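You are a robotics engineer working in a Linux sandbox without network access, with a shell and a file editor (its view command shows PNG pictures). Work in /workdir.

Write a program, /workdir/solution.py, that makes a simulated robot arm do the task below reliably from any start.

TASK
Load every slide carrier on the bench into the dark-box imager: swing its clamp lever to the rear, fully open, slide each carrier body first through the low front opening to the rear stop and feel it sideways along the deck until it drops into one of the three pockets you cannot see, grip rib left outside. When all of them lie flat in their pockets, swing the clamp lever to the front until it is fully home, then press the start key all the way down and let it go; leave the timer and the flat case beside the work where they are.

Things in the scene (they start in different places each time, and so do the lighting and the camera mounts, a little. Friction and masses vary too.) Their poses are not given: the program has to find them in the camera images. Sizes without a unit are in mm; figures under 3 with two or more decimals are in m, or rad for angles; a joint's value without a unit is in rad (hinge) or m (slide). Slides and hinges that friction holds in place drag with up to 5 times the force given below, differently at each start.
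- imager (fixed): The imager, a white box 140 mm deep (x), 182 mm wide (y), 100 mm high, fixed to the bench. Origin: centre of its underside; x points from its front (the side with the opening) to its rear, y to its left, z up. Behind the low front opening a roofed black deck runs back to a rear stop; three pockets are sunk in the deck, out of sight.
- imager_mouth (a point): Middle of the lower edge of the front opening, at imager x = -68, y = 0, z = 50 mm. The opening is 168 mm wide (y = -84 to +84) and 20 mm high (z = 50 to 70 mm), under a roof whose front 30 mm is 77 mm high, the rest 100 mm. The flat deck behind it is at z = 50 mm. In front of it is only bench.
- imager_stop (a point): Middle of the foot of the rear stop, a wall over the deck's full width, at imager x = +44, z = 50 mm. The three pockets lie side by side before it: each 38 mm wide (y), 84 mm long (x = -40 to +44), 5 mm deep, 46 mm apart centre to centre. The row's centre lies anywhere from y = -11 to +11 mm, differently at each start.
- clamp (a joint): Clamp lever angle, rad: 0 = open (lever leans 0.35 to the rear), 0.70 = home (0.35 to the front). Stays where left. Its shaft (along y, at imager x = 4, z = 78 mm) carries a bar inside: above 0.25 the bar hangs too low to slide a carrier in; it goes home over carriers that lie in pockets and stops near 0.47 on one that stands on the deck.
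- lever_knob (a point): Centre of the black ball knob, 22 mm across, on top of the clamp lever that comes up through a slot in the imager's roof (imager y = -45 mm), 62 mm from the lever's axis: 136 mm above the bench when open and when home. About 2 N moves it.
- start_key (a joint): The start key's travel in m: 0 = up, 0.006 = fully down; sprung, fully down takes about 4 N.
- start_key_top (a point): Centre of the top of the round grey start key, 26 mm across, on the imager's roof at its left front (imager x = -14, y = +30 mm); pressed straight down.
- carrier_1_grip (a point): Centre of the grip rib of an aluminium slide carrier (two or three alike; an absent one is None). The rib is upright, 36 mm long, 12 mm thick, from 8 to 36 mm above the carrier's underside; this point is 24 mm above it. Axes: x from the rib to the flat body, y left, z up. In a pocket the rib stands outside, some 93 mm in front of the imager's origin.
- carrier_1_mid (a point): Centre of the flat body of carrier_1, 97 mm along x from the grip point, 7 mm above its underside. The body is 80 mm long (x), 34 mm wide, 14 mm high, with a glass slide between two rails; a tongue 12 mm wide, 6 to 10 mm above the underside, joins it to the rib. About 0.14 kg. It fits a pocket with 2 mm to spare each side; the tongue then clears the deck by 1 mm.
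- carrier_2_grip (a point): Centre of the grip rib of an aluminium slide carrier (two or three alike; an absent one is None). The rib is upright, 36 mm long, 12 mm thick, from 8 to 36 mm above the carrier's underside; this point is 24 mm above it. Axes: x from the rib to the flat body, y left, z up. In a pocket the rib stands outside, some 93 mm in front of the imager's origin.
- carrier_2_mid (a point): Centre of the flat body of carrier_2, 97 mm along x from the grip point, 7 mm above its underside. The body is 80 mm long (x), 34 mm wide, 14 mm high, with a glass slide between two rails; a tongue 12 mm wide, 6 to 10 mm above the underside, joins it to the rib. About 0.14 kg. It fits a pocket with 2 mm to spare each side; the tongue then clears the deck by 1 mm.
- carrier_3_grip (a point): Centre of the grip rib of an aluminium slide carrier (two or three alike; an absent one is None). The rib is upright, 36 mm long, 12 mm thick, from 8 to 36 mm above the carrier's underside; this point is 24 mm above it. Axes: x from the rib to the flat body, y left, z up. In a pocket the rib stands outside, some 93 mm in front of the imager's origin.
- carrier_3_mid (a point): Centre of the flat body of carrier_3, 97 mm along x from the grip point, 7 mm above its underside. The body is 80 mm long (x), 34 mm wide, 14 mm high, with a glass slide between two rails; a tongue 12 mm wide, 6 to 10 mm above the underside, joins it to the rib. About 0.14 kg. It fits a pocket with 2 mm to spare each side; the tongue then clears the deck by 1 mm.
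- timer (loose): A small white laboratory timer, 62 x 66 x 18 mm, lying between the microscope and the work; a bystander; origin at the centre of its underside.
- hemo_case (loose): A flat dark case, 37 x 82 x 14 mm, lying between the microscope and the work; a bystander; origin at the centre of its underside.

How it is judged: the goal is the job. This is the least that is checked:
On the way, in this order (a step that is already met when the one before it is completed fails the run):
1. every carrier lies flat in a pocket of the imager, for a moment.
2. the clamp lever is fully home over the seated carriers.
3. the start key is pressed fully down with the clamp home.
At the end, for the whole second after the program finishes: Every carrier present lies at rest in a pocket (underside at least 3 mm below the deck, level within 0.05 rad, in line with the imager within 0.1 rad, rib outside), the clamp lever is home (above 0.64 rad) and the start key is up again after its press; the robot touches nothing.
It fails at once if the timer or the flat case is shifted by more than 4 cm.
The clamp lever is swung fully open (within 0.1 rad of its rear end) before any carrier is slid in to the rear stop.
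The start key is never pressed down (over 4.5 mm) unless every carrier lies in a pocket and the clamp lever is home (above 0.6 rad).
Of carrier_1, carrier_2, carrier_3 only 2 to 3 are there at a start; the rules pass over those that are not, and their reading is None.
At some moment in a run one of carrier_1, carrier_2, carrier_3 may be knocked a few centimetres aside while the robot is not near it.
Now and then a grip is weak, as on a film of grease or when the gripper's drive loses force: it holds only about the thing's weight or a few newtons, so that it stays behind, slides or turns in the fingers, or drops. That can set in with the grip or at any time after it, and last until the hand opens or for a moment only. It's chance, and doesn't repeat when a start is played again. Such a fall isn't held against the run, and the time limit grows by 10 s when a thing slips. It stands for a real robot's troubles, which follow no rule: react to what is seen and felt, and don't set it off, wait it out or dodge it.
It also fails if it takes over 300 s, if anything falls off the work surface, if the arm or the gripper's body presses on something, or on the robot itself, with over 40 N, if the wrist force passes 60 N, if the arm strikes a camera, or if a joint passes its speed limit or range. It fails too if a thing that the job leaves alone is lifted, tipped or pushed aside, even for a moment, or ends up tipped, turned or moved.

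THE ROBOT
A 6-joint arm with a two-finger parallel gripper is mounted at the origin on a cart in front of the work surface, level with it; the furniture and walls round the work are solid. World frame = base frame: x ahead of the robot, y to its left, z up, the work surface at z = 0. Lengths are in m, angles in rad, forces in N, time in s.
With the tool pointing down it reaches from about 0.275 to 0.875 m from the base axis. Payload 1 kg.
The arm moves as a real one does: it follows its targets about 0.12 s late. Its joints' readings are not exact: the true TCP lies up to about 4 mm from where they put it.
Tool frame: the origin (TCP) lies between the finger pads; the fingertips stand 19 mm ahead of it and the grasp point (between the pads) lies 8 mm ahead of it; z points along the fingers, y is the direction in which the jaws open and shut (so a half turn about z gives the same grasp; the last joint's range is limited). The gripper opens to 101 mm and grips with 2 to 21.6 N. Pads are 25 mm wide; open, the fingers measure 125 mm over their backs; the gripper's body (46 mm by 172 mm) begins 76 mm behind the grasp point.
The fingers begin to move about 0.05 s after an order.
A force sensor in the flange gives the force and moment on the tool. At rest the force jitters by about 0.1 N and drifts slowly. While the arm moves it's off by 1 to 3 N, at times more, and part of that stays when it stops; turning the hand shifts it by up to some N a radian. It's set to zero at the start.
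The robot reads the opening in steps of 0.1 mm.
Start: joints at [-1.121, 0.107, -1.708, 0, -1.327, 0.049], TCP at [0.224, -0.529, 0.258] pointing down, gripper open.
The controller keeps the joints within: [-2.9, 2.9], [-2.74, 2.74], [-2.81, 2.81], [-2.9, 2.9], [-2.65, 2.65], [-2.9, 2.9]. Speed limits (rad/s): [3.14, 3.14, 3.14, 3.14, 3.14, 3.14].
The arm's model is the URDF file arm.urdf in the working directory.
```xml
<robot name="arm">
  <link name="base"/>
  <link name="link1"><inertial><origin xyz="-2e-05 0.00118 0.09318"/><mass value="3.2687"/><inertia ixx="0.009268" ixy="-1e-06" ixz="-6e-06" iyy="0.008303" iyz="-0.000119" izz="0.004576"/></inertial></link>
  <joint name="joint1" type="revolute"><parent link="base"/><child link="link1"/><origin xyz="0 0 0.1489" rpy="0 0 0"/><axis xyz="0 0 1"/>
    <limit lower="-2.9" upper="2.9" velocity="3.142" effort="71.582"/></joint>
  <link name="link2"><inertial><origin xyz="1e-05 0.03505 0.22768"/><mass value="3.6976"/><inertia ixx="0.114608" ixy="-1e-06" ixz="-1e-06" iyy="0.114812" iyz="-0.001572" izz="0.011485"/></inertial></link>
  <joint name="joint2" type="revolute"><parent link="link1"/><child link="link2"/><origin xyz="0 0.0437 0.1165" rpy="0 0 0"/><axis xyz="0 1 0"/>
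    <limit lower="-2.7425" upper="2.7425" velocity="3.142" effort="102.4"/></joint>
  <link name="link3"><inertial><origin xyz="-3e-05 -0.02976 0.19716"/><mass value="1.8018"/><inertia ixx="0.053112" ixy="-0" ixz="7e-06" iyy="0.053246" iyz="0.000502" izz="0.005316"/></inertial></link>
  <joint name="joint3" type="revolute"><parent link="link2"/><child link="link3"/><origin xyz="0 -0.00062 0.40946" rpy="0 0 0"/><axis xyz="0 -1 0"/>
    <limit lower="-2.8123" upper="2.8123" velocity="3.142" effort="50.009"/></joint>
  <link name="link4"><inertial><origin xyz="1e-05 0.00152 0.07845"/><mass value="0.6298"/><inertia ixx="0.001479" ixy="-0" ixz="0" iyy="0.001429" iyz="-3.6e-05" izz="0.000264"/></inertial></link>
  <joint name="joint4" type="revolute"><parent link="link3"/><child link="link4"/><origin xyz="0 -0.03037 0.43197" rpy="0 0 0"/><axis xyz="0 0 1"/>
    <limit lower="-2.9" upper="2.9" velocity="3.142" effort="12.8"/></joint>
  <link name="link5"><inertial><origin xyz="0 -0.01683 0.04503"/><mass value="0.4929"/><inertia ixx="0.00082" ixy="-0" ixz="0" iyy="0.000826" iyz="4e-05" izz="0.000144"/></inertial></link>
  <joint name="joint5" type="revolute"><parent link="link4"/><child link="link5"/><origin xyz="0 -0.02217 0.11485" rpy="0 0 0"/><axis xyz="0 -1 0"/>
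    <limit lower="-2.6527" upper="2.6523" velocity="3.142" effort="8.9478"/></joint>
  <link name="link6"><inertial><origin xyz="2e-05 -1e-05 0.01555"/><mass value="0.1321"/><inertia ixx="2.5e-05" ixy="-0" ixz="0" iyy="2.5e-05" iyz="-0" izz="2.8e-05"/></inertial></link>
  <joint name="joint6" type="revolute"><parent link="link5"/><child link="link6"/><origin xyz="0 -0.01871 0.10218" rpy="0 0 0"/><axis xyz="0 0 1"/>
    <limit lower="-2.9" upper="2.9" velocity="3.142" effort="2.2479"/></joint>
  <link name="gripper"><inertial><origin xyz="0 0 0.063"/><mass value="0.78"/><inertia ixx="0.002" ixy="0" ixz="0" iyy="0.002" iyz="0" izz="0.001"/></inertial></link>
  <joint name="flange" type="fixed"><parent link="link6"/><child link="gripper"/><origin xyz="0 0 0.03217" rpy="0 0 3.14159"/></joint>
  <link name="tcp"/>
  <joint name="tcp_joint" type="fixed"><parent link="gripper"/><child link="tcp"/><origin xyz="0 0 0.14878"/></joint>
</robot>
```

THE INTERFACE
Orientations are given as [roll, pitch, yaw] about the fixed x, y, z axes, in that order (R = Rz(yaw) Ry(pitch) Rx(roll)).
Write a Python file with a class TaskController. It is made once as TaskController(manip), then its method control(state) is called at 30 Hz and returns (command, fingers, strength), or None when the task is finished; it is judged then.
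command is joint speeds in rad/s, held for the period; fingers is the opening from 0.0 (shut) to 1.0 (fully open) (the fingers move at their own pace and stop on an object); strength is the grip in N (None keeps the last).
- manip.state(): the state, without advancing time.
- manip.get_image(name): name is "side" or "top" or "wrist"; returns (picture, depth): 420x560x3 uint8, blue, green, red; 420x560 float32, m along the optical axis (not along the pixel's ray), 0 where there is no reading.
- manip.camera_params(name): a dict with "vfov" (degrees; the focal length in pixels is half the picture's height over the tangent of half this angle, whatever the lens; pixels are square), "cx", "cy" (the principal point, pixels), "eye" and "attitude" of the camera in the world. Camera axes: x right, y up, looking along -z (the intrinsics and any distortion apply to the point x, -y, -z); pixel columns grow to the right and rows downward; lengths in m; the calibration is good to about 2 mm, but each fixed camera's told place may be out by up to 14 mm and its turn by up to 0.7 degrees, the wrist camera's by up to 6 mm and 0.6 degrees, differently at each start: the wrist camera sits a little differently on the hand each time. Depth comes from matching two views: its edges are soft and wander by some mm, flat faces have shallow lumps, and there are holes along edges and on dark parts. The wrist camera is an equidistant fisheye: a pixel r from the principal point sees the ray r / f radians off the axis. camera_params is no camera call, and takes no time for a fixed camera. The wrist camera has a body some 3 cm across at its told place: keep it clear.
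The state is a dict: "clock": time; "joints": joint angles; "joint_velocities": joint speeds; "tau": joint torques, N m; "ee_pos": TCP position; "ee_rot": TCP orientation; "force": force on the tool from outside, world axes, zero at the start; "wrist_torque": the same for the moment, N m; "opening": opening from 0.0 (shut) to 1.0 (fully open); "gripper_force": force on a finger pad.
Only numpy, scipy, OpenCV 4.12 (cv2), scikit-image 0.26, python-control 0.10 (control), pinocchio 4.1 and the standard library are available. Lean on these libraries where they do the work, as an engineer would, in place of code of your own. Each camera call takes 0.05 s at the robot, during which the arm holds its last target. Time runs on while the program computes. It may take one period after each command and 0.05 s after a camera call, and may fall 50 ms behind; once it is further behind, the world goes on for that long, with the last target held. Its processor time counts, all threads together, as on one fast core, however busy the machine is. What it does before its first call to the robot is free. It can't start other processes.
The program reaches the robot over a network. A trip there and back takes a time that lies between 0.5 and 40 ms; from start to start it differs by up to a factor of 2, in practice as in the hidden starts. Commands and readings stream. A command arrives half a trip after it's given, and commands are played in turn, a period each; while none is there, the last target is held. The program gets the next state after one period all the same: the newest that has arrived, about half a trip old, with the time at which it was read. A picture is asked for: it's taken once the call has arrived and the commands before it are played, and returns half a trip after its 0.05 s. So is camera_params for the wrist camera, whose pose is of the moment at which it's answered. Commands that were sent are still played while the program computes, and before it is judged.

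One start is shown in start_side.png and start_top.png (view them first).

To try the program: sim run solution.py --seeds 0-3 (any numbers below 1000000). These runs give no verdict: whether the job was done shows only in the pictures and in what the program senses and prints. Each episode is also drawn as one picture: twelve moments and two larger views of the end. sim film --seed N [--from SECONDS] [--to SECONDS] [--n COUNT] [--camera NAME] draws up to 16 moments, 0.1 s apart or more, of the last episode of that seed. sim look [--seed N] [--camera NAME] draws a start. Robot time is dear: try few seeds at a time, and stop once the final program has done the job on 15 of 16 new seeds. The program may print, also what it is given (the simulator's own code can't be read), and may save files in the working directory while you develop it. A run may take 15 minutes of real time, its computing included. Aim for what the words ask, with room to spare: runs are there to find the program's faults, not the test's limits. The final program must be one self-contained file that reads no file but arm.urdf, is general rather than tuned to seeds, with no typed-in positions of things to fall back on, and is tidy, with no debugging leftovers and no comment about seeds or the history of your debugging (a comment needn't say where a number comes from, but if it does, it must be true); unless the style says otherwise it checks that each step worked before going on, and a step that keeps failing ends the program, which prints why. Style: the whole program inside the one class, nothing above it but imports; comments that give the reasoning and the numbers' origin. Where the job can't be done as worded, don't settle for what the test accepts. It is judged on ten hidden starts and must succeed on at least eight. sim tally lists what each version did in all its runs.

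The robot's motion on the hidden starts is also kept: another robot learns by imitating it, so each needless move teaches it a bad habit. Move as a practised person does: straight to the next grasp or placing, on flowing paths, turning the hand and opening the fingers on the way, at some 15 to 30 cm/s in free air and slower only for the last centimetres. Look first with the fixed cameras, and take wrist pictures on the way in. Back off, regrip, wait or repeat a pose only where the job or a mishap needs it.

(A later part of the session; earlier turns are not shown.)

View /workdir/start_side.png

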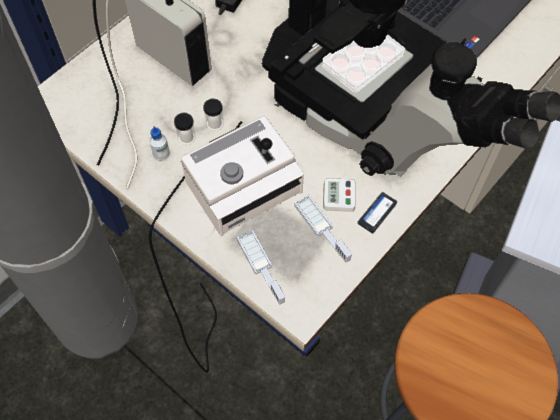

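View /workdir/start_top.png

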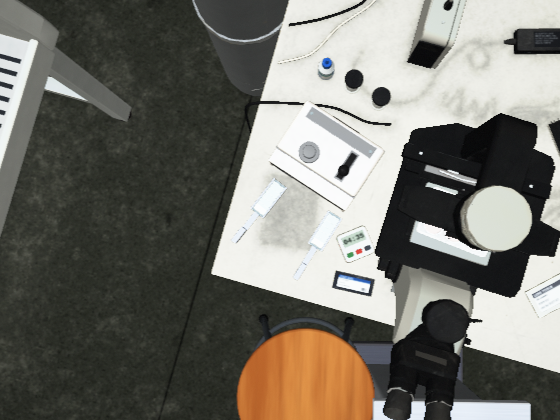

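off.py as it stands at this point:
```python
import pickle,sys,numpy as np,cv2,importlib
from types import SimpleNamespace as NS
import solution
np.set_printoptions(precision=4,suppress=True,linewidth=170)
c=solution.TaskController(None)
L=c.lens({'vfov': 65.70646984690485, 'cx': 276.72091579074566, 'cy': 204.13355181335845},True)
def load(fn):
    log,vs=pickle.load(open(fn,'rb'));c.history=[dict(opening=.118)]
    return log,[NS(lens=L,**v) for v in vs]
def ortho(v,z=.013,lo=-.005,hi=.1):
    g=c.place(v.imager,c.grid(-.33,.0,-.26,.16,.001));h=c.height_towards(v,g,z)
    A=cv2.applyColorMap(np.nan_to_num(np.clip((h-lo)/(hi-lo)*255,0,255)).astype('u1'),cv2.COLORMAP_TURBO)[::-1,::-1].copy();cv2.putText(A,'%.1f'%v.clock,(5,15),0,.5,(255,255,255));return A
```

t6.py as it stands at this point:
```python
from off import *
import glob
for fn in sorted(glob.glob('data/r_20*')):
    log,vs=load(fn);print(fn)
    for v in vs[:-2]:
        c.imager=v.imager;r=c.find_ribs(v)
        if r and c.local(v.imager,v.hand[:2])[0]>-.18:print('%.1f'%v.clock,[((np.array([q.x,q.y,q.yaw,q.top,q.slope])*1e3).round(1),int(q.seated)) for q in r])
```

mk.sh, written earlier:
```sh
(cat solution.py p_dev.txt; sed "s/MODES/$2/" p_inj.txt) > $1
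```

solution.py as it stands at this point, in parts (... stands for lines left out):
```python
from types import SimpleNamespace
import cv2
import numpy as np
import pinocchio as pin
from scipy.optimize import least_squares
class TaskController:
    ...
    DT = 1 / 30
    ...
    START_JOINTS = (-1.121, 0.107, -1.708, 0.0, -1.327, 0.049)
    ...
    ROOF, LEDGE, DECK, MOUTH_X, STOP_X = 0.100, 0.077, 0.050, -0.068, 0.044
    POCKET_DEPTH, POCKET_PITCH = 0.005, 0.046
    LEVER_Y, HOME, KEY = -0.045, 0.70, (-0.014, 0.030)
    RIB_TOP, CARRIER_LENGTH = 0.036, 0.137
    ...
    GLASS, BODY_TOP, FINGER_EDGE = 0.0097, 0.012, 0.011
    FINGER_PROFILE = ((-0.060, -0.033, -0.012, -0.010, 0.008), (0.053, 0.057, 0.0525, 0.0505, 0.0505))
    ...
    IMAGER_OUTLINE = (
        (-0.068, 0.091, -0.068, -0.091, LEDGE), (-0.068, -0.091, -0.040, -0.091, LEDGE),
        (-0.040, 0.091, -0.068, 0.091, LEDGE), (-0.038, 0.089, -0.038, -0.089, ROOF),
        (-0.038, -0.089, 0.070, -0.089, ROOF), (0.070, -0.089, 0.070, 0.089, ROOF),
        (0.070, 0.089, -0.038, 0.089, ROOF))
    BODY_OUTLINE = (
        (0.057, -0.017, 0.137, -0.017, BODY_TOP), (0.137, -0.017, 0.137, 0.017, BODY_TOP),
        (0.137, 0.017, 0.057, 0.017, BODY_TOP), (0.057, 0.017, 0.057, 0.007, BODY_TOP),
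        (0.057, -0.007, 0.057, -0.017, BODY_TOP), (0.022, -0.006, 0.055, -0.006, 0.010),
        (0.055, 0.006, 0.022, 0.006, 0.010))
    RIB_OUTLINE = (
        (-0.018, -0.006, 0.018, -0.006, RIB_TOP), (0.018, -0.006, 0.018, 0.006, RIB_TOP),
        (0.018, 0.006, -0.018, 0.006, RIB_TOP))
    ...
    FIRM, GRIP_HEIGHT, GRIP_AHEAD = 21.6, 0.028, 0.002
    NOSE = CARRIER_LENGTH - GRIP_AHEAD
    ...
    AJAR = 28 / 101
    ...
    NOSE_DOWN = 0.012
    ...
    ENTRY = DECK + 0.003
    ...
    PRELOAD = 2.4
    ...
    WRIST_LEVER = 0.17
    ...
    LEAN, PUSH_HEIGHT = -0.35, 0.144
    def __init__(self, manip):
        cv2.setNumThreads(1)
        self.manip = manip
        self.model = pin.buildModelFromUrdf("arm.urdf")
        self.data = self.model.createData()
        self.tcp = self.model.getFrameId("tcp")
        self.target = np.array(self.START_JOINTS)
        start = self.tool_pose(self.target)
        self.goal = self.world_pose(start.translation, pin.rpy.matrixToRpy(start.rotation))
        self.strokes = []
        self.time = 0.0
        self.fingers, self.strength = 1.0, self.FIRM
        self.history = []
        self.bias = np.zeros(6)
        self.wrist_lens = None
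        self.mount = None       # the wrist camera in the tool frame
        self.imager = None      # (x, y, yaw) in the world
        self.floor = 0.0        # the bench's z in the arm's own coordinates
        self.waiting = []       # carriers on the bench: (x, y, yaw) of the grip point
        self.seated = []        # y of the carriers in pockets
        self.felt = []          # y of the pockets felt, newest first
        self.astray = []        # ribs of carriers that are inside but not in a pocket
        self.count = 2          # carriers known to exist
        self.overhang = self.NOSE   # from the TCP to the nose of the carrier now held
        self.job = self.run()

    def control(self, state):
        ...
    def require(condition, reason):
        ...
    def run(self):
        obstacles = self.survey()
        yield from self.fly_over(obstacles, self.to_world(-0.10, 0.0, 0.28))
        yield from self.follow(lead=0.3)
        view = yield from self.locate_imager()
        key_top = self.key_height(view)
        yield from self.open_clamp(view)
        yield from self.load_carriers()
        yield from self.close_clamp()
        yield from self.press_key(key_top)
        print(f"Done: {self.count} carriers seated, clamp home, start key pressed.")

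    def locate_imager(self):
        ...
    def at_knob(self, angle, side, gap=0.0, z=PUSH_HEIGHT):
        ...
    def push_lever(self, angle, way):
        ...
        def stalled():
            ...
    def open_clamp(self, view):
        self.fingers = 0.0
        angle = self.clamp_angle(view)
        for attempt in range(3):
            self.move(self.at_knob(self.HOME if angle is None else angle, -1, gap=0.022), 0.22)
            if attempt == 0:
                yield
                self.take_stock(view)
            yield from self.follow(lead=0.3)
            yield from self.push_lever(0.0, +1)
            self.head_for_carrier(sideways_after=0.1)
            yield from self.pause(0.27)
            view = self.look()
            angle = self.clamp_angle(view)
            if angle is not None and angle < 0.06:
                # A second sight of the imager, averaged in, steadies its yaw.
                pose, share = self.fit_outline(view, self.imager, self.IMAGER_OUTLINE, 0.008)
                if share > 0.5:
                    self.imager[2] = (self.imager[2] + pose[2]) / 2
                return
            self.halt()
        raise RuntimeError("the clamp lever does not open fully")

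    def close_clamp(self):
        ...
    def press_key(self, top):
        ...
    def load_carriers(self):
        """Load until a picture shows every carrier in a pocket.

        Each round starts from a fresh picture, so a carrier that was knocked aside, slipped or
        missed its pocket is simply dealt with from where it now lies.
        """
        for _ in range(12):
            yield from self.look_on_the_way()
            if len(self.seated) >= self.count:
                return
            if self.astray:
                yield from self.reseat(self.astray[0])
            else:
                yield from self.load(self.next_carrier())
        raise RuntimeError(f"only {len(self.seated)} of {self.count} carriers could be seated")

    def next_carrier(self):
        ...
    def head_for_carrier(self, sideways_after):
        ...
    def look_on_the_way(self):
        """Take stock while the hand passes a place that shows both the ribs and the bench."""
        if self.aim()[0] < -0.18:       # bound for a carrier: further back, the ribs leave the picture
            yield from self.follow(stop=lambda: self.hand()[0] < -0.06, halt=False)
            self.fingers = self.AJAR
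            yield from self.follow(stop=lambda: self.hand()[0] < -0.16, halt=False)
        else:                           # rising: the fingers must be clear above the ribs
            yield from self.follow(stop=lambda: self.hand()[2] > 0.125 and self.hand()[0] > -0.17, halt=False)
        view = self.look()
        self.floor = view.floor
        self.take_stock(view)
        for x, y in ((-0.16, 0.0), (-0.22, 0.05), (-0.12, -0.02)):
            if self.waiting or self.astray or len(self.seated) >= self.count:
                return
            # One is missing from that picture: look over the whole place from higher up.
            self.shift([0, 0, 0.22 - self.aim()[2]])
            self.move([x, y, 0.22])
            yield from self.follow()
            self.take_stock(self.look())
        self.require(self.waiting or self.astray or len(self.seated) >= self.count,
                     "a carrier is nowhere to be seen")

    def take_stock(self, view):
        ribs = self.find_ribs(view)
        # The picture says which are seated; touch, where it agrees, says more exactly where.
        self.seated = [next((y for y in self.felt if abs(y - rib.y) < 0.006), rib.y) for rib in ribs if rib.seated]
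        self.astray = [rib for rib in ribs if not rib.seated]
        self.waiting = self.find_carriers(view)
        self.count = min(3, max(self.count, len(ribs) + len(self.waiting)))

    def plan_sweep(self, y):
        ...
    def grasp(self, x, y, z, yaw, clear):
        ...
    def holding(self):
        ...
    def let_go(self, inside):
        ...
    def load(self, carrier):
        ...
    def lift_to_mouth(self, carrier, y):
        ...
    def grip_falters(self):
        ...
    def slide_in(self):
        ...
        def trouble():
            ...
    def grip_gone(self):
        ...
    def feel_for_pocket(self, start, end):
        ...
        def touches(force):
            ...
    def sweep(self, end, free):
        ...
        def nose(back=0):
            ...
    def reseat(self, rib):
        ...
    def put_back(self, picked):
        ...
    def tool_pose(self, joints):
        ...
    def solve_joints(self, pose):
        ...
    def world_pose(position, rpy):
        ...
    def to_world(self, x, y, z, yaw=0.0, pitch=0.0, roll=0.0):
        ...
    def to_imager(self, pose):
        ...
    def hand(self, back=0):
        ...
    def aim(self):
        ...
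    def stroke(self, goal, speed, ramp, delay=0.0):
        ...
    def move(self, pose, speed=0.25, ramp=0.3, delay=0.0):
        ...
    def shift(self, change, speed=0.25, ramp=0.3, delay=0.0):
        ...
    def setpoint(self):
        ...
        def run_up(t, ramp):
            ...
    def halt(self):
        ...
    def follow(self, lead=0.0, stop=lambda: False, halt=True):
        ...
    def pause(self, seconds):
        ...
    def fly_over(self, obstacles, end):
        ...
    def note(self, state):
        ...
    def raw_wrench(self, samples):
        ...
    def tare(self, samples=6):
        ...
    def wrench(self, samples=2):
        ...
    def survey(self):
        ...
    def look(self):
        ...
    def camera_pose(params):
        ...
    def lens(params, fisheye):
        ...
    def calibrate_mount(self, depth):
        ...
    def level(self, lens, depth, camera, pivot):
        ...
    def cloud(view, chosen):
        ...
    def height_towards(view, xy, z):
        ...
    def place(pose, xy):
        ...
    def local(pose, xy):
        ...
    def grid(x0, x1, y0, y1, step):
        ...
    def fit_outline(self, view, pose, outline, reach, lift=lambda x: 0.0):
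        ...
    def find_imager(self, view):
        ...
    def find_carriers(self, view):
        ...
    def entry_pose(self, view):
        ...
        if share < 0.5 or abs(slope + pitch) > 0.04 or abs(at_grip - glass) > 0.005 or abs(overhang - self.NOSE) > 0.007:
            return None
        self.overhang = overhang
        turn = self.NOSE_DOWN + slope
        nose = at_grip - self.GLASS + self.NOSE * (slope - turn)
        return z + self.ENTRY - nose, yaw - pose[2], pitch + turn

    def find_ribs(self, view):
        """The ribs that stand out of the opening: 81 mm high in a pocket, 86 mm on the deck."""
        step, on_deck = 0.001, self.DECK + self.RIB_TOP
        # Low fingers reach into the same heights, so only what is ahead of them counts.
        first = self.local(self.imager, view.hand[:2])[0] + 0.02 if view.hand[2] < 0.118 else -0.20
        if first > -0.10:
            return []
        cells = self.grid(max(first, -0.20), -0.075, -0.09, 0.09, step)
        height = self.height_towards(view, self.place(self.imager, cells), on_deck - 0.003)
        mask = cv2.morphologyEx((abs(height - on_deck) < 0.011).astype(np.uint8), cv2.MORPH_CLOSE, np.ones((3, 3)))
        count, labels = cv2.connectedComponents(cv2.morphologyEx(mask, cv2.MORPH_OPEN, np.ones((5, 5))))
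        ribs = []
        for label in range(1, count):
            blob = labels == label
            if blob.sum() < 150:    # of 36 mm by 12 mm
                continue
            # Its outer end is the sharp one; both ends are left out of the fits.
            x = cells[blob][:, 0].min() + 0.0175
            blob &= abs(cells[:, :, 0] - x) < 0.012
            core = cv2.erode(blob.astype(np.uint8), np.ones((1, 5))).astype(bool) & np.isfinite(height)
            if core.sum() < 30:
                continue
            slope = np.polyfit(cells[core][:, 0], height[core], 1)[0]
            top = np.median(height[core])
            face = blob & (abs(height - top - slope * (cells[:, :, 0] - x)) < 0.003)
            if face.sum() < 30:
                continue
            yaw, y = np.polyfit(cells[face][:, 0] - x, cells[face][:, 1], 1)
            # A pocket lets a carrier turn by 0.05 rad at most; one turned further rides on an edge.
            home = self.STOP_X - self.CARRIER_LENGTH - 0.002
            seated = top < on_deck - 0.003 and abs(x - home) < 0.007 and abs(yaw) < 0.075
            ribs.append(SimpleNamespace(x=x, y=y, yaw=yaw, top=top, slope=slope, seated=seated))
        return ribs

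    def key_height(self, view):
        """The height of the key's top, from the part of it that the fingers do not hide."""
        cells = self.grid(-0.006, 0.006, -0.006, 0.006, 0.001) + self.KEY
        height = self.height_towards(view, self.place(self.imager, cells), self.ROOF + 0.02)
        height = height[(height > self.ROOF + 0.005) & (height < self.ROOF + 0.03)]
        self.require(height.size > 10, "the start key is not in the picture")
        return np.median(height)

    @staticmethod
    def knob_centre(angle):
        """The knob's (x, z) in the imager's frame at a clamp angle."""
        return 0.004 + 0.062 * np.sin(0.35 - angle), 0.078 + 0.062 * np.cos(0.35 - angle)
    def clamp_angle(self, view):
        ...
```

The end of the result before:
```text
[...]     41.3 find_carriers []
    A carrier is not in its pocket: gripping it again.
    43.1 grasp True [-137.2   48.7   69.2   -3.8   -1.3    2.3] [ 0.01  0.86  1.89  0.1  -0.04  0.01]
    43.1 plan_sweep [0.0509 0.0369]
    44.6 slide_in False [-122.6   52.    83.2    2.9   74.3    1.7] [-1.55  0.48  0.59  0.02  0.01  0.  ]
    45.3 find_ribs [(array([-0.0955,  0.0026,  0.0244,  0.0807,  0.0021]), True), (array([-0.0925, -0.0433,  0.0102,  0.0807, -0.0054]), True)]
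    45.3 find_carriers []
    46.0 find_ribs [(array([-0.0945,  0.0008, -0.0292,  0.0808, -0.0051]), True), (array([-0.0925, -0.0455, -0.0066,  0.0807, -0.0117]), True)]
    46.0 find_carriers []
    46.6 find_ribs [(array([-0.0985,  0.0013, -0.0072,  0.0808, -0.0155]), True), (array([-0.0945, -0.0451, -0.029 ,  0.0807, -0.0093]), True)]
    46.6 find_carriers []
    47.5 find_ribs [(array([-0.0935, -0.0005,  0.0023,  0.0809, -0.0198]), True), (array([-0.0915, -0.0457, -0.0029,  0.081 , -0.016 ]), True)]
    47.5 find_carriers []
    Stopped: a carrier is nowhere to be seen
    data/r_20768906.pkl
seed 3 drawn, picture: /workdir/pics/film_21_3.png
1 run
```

```bash
cd /workdir; cat > t7.py <<'E'
from off import *
log,vs=load(sys.argv[1]);ims=[]
for v in vs:
    if v.clock<float(sys.argv[2]):continue
    c.imager=v.imager;ims.append(ortho(v,z=.06))
    y=float(sys.argv[3]);g=c.place(v.imager,c.grid(-.22,-.07,y,y,.008));print('%.1f'%v.clock,np.nan_to_num(c.height_towards(v,g,.07).ravel()*1000).round().astype(int))
while len(ims)%4:ims.append(ims[0]*0)
cv2.imwrite('a.png',np.vstack([np.hstack(ims[i:i+4]) for i in range(0,len(ims),4)]))
E
python3 t7.py data/r_20768906.pkl 32 .049; sim film --seed 3 --from 41 --to 47 --n 12 --camera wrist
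```

View /workdir/a.png

View /workdir/pics/film_21_3.png

```text
32.5 [ 0  1 -1  0  0  0 74 75 75 76  0 52 53 54  0  0  0  0  0]
33.6 [-1  0  0  0  0  0 73 74 75 76 69 51 52 54 55 56 57 58 59]
36.2 [-777 -775 -775 -782 -777    0   73   74   75   75   74    0    0    1    1    0    0    0    0]
40.6 [204   0   0 197   0   0  74  73  75  76  71  58   5   9   0  25   0  57  58]
41.3 [220 212   0   0   0   0  73  75  75  76  71  51  52  54  54  56  56  57  59]
45.3 [ 0  0  0  0  0  0 73 73 75 77 68 56 52 52 54 55 56 56 61]
46.0 [  0 214   0   0   0  -1  72  75  75  76  66  51  52  55  54  57  56  57  60]
46.6 [-1  0  0  1  0  0 72 74 76 75 61 52 53 54 56 57 56  0 58]
47.5 [249 244   0   2   0   0  72  74  75  75  69  51  52  52  54  55  56  56  61]
picture: /workdir/pics/part_2_3.png
```

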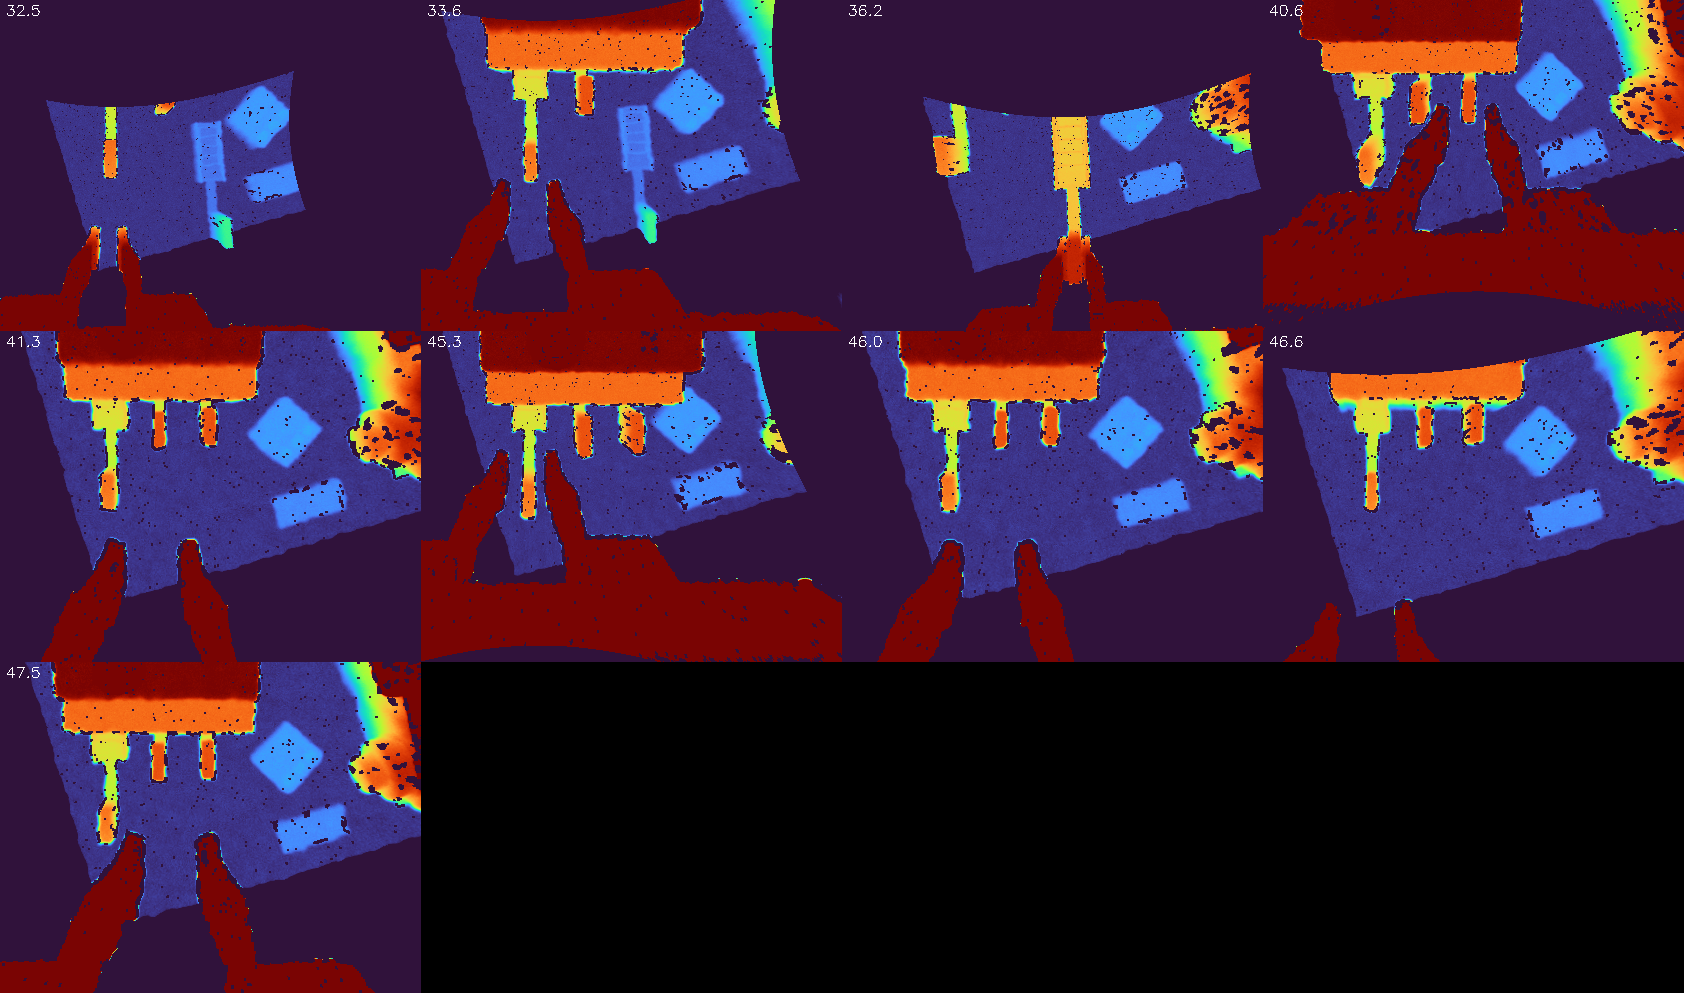

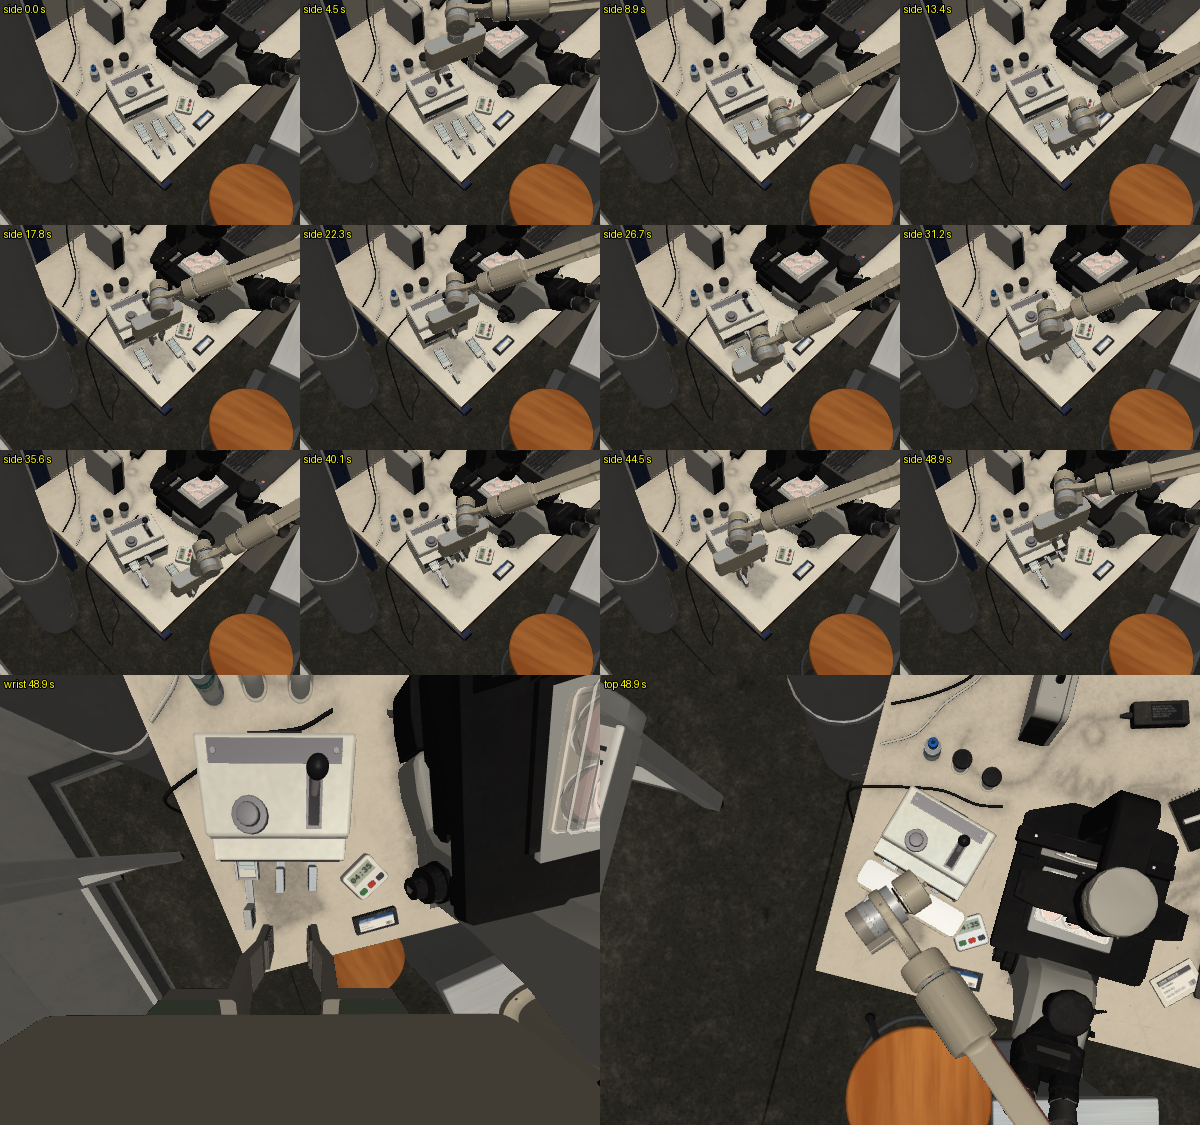

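```bash
cd /workdir; python3 - <<'E'
s=open('solution.py').read()
def R(a,b):
    global s
    assert s.count(a)==1,(s.count(a),a); s=s.replace(a,b)
a=s.index("    def find_ribs"); b=s.index("    def key_height")
s=s[:a]+'''    def find_ribs(self, view):
        """The ribs that stand out of the opening.

        A rib's top is 81 mm high in a pocket, 86 mm on the deck, and lower again on a carrier
        that hangs half out. Nothing else of a carrier there is higher than 64 mm.
        """
        on_deck = self.DECK + self.RIB_TOP
        eye, hand = self.local(self.imager, [view.eye[:2], view.hand[:2]])
        # Low fingers reach into the same heights, so only what is ahead of them counts.
        first = max(hand[0] + 0.02, -0.21) if view.hand[2] < 0.118 else -0.21
        if first > -0.10:
            return []
        cells = self.grid(first, -0.075, -0.09, 0.09, 0.001)
        height = self.height_towards(view, self.place(self.imager, cells), on_deck)
        mask = ((height > 0.067) & (height < 0.097)).astype(np.uint8)
        mask = cv2.morphologyEx(mask, cv2.MORPH_CLOSE, np.ones((3, 3)))
        count, labels = cv2.connectedComponents(cv2.morphologyEx(mask, cv2.MORPH_OPEN, np.ones((5, 5))))
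        ribs = []
        for label in range(1, count):
            blob = (labels == label) & np.isfinite(height)
            if blob.sum() < 150:    # of 36 mm by 12 mm
                continue
            z = height[blob]
            top = np.percentile(z, 70)
            # Along the rays from the height searched at to the top's true height.
            xs, ys = (eye + (cells[blob] - eye) * (view.eye[2] - top) / (view.eye[2] - on_deck)).T
            face = abs(z - top) < 0.004
            x = xs[face].min() + 0.0175     # the outer end is the sharp one
            face &= abs(xs - x) < 0.012
            if face.sum() < 60:
                continue
            yaw, y = np.polyfit(xs[face] - x, ys[face], 1)
            face &= abs(ys - y - yaw * (xs - x)) < 0.003
            slope, top = np.polyfit(xs[face] - x, z[face], 1)
            # A pocket lets a carrier turn by 0.05 rad at most; one turned further rides on an edge.
            home = self.STOP_X - self.CARRIER_LENGTH - 0.002
            seated = top < on_deck - 0.003 and abs(x - home) < 0.007 and abs(yaw) < 0.075
            ribs.append(SimpleNamespace(x=x, y=y, yaw=yaw, top=top, slope=slope, seated=seated))
        return ribs

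'''+s[b:]
R("        self.count = min(3, max(self.count, len(ribs) + len(self.waiting)))\n","")
R("                self.take_stock(view)\n            yield from self.follow(lead=0.3)","                self.take_stock(view)\n                self.count = max(self.count, len(self.waiting))\n            yield from self.follow(lead=0.3)")
R("self.count = 2          # carriers known to exist","self.count = 2          # carriers there are at least")
R("            if len(self.seated) >= self.count:\n                return\n            if self.astray:","            if len(self.seated) == 3 or not (self.waiting or self.astray):\n                return\n            if self.astray:")
R('print(f"Done: {self.count} carriers','print(f"Done: {len(self.seated)} carriers')
open('solution.py','w').write(s)
E
python3 t6.py | sed 's/array//g'
cat > t8.py <<'E'
from off import *
for fn in sys.argv[1:]:
    log,vs=load(fn);t=np.array([l['clock'] for l in log]);d=np.diff(t);print(t[0],[(round(a,1),round(b,3)) for a,b in zip(t[:-1].tolist(),d.tolist()) if b>.05])
E
python3 t8.py data/r_20069534.pkl data/r_20072987.pkl
sh mk.sh i1.py "[('weak',-0.05),None,('drop',-0.035),None,('drop',-0.062)]"
sim run i1.py --seeds 4
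```

```text
data/r_20069534.pkl
14.9 [(([-93.6,   1.1,  -9.2,  81.2,  -7.7]), 1)]
21.3 [(([-94.1,  47.1,   6.4,  81.1,   0.7]), 1), (([-93.1,   2. ,  24.4,  81.1,  -2.6]), 1)]
28.0 [(([-93. , -43.3,  -6.4,  81.2,  13.3]), 1), (([-93. ,   2.8,  -7.9,  81.3,   3.5]), 1), (([-93. ,  46.9,  -0.3,  81.2,  -9.8]), 1)]
data/r_20072987.pkl
14.7 [(([-95.1,  -0.2, -23.7,  80.8,   2.6]), 1)]
20.9 [(([-93.3,  -0.1,  -2. ,  80.8,  -3.1]), 1), (([-94.3,  43.7,   1.9,  80.8,   6.2]), 1)]
27.5 [(([-92.1, -47.2,   6.1,  80.9,  10. ]), 1), (([-92.2,  43.3,  17.6,  80.7,  -7.5]), 1), (([-91.1,  -1.7,  -5.4,  80.7,  -2.6]), 1)]
data/r_20075744.pkl
20.7 [(([-92.6,  -3.8,  40.1,  81.4,  -8.1]), 1)]
27.2 [(([-91.7, -47.9,  23.9,  81.5,   8.3]), 1), (([-92.7,  -3.3, -16.7,  81.4, -14.9]), 1)]
data/r_20076063.pkl
14.6 [(([-95.8,  -0.8,  38.3,  80.9,  -6.2]), 1)]
21.2 [(([-93. ,  -0.9,   4.8,  80.9,   7.9]), 1), (([-93. ,  41.3,  18.3,  80.8,  -0.9]), 1)]
27.6 [(([-92. , -47.5,  -0.4,  80.8,  12.3]), 1), (([-92.1,  -2.7,  13.1,  80.7,  12.3]), 1), (([-91.1,  40. ,  13.7,  80.6,  -3.9]), 1)]
data/r_20337380.pkl
28.4 [(([ -93.6,   12.2, -153.2,   81.6,   16.6]), 0)]
41.8 [(([-98.1,  64.4, -51.1,  85.9,  14.7]), 0), (([ -95.8,   12.5, -166.9,   81.4,    0.2]), 0)]
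51.2 [(([-96.8,   1.4, -33.1,  80.8,  -7.6]), 1), (([-92.7,  66.3,   7.9,  85.8,  -1.6]), 0)]
59.0 [(([-96.7,   0.8,   9.2,  80.9,  -8.5]), 1), (([-93.6,  42. , -33. ,  80.9,   8.2]), 1)]
62.2 [(([-95. ,  -1.8,  25.5,  80.8,  -6.6]), 1), (([-91.9,  40.2,  14.1,  80.8,  10.2]), 1)]
69.2 [(([-92.1, -46.7, -32.7,  80.8,   5.9]), 1), (([-93.2,  -0.6,  -7.5,  80.9,  -5.5]), 1), (([-92.2,  41.3,   3.7,  80.8,   7. ]), 1)]
data/r_20431358.pkl
13.0 [(([-103.3,  -13.2,   -9. ,   85.7,    6.2]), 0)]
19.9 [(([-93.1,  -2.7,  15.4,  80.8,  -5.9]), 1)]
31.8 [(([-92.9,  -2. ,  24.3,  80.9,  13.3]), 1), (([-92.8,  31.7, 130.1,  81.6,  21. ]), 0)]
37.5 [(([-92. , -47.9,  15. ,  80.8,  19.5]), 1), (([-92.1,  -3.9,  12.9,  80.8,   2.4]), 1), (([-91.7,  30.3, 105.7,  81.5,   5.6]), 0)]
data/r_20768906.pkl
18.1 [(([-93.8, -11.4,  36.6,  83.9,   1. ]), 0)]
25.2 [(([-94.2,  -1.1, -25.7,  80.8,   2.9]), 1)]
28.2 [(([-94. ,   0. , -19.7,  80.8,  -6.3]), 1)]
33.6 [(([-155.1,   50. ,   34. ,   75.3,  109.1]), 0), (([-93. ,   0.2,  -7. ,  80.9,   5.8]), 1)]
40.6 [(([-152.7,   48.8,   18.6,   75.2,   96.4]), 0), (([-92.1, -46.3, -13.7,  80.9,   4.7]), 1), (([-93.2,  -0.6,  30.7,  80.9,   9.6]), 1)]
41.3 [(([-154.9,   49.3,    6.6,   75.4,  110.4]), 0), (([-95. ,   0.6,  13.8,  80.8,  -5.5]), 1), (([-93. , -45.9, -19.7,  80.8, -10.2]), 1)]
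45.3 [(([-154.6,   51.9,  -23.3,   75. ,  118.1]), 0), (([-96.1,   2.2,  31.1,  80.7,   5.5]), 1), (([-93.1, -44.4,  25.6,  80.7,  -1. ]), 1)]
46.0 [(([-155. ,   51.1,    8.4,   75.1,   95.3]), 0), (([-95. ,   0.7, -26.6,  80.8, -10.3]), 1), (([-93. , -45.9,  -7.8,  80.7,   6.9]), 1)]
0.0 [(0.0, 0.258), (4.4, 0.092), (6.7, 0.083), (7.5, 0.083), (9.5, 0.083), (14.9, 0.092), (16.9, 0.083), (21.3, 0.083), (23.4, 0.092), (27.9, 0.083), (31.1, 0.083)]
0.0 [(0.0, 0.192), (4.4, 0.083), (4.5, 0.1), (6.8, 0.092), (7.6, 0.083), (9.6, 0.083), (14.6, 0.092), (16.6, 0.083), (20.9, 0.083), (23.0, 0.083), (27.4, 0.092), (30.7, 0.083)]
seed 4: ran (48.72 s, 0.18 s of it while the program computed)
  peaks (forces smoothed over 0.04 s; joint_speed as a share of its limit): {'wrist_N': 12.38, 'joint_speed': 0.4}
  printed:
    4.6 key_height 0.12176519
    4.6 clamp_angle 0.4350000000000005
    4.6 find_ribs []
    4.6 find_carriers [array([-0.2397, -0.0099, -0.0075]), array([-0.2218,  0.0526, -0.0326]), array([-0.217 , -0.0738,  0.004 ])]
    6.5 push_lever None [   4.4  -41.3  147.4    1.3   11.3 -352.1] [-8.05 -0.23  5.87 -0.32  1.42 -0.51]
    6.9 clamp_angle 0.005000000000000143
    7.7 find_ribs []
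    7.7 find_carriers [array([-0.2182, -0.0739,  0.0008]), array([-0.2389, -0.0102, -0.0134]), array([-0.2219,  0.0515, -0.0172])]
    9.0 grasp True [-236.9  -10.4   28.3  -14.9   -0.1   -0.3] [-0.14 -1.1   1.69 -0.09 -0.01  0.03]
    9.0 plan_sweep [-0.014  0.016]
    9.7 entry_pose [ 0.0841 -0.0001  0.0213]
    INJECT weak -0.05 10.5
    11.0 slide_in True [-106.2  -13.8   84.2   -0.7   20.5    0.4] [-0.68  0.65  0.1   0.   -0.   -0.01]
    11.0 feel_for_pocket None [-106.2  -13.8   84.2   -0.7   20.5    0.4] [-0.68  0.65  0.1   0.   -0.   -0.01]
    11.8 find_ribs [(array([-0.1014, -0.0141,  0.0025,  0.0858,  0.0083]), False)]
    11.8 find_carriers [array([-0.2208, -0.0735,  0.0056]), array([-0.2237,  0.0528, -0.0252])]
    A carrier is not in its pocket: gripping it again.
    13.7 grasp True [-99.5 -14.   78.1   1.7   0.    0.5] [-0.39  0.25  1.24 -0.04 -0.02  0.01]
    13.7 plan_sweep [-0.014  0.016]
    15.3 slide_in True [-96.2 -13.4  83.7   0.   19.6   1.9] [-0.28  0.19 -0.38  0.    0.03 -0.  ]
    17.6 sweep [-0.0017  0.0744] [-93.5   0.3  76.7  -5.1  23.7 -10.6] [ 0.35 -5.08  1.08 -1.04 -0.   -0.29]
    18.3 feel_for_pocket None [-93.2  -0.3  72.1  -1.7   8.6   2.2] [-0.46 -3.78  2.37 -0.72  0.18 -0.31]
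    19.1 find_ribs [(array([-0.0947,  0.0019, -0.0391,  0.0808,  0.0078]), True)]
    19.1 find_carriers [array([-0.2196, -0.0744,  0.0055]), array([-0.2224,  0.0514, -0.0199])]
    20.4 grasp True [-220.3   51.5   28.4  -20.4   -0.3    0.3] [ 0.23 -0.32  1.05 -0.04 -0.03  0.03]
    20.4 plan_sweep [0.0503 0.0363]
    21.1 entry_pose [ 0.0834 -0.0022  0.0132]
    INJECT drop -0.035 21.9
    22.0 slide_in False [-145.8   51.    84.6   -2.6   11.5    1.8] [ 0.01  1.15 -0.08  0.01 -0.02 -0.  ]
    23.2 entry_pose None
    The carrier slipped or did not go in: putting it down to grip it afresh.
    23.4 put_back None [-222.8   50.5   83.8   -2.6   13.1    0.6] [ 0.37 -0.06  0.68 -0.01 -0.01  0.01]
    24.2 find_ribs [(array([-0.1525,  0.05  , -0.001 ,  0.0758,  0.1141]), False), (array([-0.095 ,  0.0034, -0.0441,  0.0808, -0.0146]), True)]
    24.2 find_carriers [array([-0.2195, -0.0742,  0.0039])]
    A carrier is not in its pocket: gripping it again.
    25.8 grasp True [-150.5   50.4   68.5   -0.6   -0.8    0.7] [-0.29  0.06  1.97 -0.01 -0.06  0.01]
    25.8 plan_sweep [0.0503 0.0363]
    27.3 slide_in True [-109.    50.2   82.5   -1.4  125.3    0.2] [-0.42  0.34 -0.97  0.01 -0.02 -0.  ]
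    29.7 sweep [0.043 0.062] [-89.3  42.4  76.8  -2.1 128.   -0.4] [ 0.42  1.55  1.47  0.16 -0.14  0.01]
    30.2 feel_for_pocket None [-88.5  41.4  72.5  -2.7 115.8  -3.5] [-1.07  1.06  1.26  0.16  0.09  0.01]
    31.1 find_ribs [(array([-0.0952,  0.0026, -0.0216,  0.0809, -0.0016]), True), (array([-0.092 ,  0.0404, -0.0171,  0.0808, -0.0028]), True)]
    31.1 find_carriers [array([-0.2193, -0.0743,  0.0055])]
    32.3 grasp True [-217.2  -74.    28.4    4.9   -0.1    0.3] [-0.16  0.2   1.08 -0.04  0.01  0.03]
    32.3 plan_sweep [-0.0543 -0.0403]
    33.1 entry_pose None
    The carrier slipped or did not go in: putting it down to grip it afresh.
    34.8 put_back None [-228.   -73.9   28.4    5.6   -0.3    0.7] [ 0.32  0.9   0.34  0.03 -0.02  0.  ]
    35.7 find_ribs [(array([-0.0939,  0.0001, -0.0648,  0.0809, -0.0056]), True), (array([-0.0919,  0.0387, -0.0124,  0.0807, -0.    ]), True)]
    35.7 find_carriers [array([-0.2283, -0.0723,  0.0099])]
    37.0 grasp True [-226.2  -72.1   28.5    9.1   -0.1    0.4] [-0.19 -0.39  1.05 -0.06  0.    0.03]
    37.0 plan_sweep [-0.0543 -0.0403]
    37.8 entry_pose [ 0.0838 -0.0017  0.0162]
    39.0 slide_in True [-110.3  -54.3   83.7   -2.4   15.8   -0.1] [-0.24 -0.39 -1.17  0.01  0.08  0.  ]
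    40.8 sweep [-0.0484  0.0775] [-93.5 -50.5  76.9   0.4  17.9   0.6] [ 0.61  0.33 -0.57  0.09  0.07  0.  ]
    41.4 feel_for_pocket None [-92.7 -47.9  73.6  -1.8   4.5   0.6] [ 0.01 -0.23 -0.87 -0.    0.09 -0.  ]
    42.1 find_ribs [(array([-0.092 , -0.0478,  0.0112,  0.0809,  0.0246]), True), (array([-0.0931,  0.0011, -0.0446,  0.0807,  0.0114]), True), (array([-0.0911,  0.0394,  0.0188,  0.0807, -0.0002]), True)]
    42.1 find_carriers []
    44.4 push_lever None [   7.7  -42.7  153.1   -0.9  -21.2 -342.3] [ 7.9  -0.96  5.41 -0.49 -1.42  0.48]
    45.3 clamp_angle 0.6850000000000007
    47.3 key_height 0.121803485
    47.3 press_key None [-14.3  29.4 179.6  -0.3   1.   -1.7] [-0.6  -0.14 -0.8  -0.01  0.01  0.  ]
    Done: 3 carriers seated, clamp home, start key pressed.
    data/r_20946810.pkl
seed 4 drawn, picture: /workdir/pics/film_22_4.png
1 run
```

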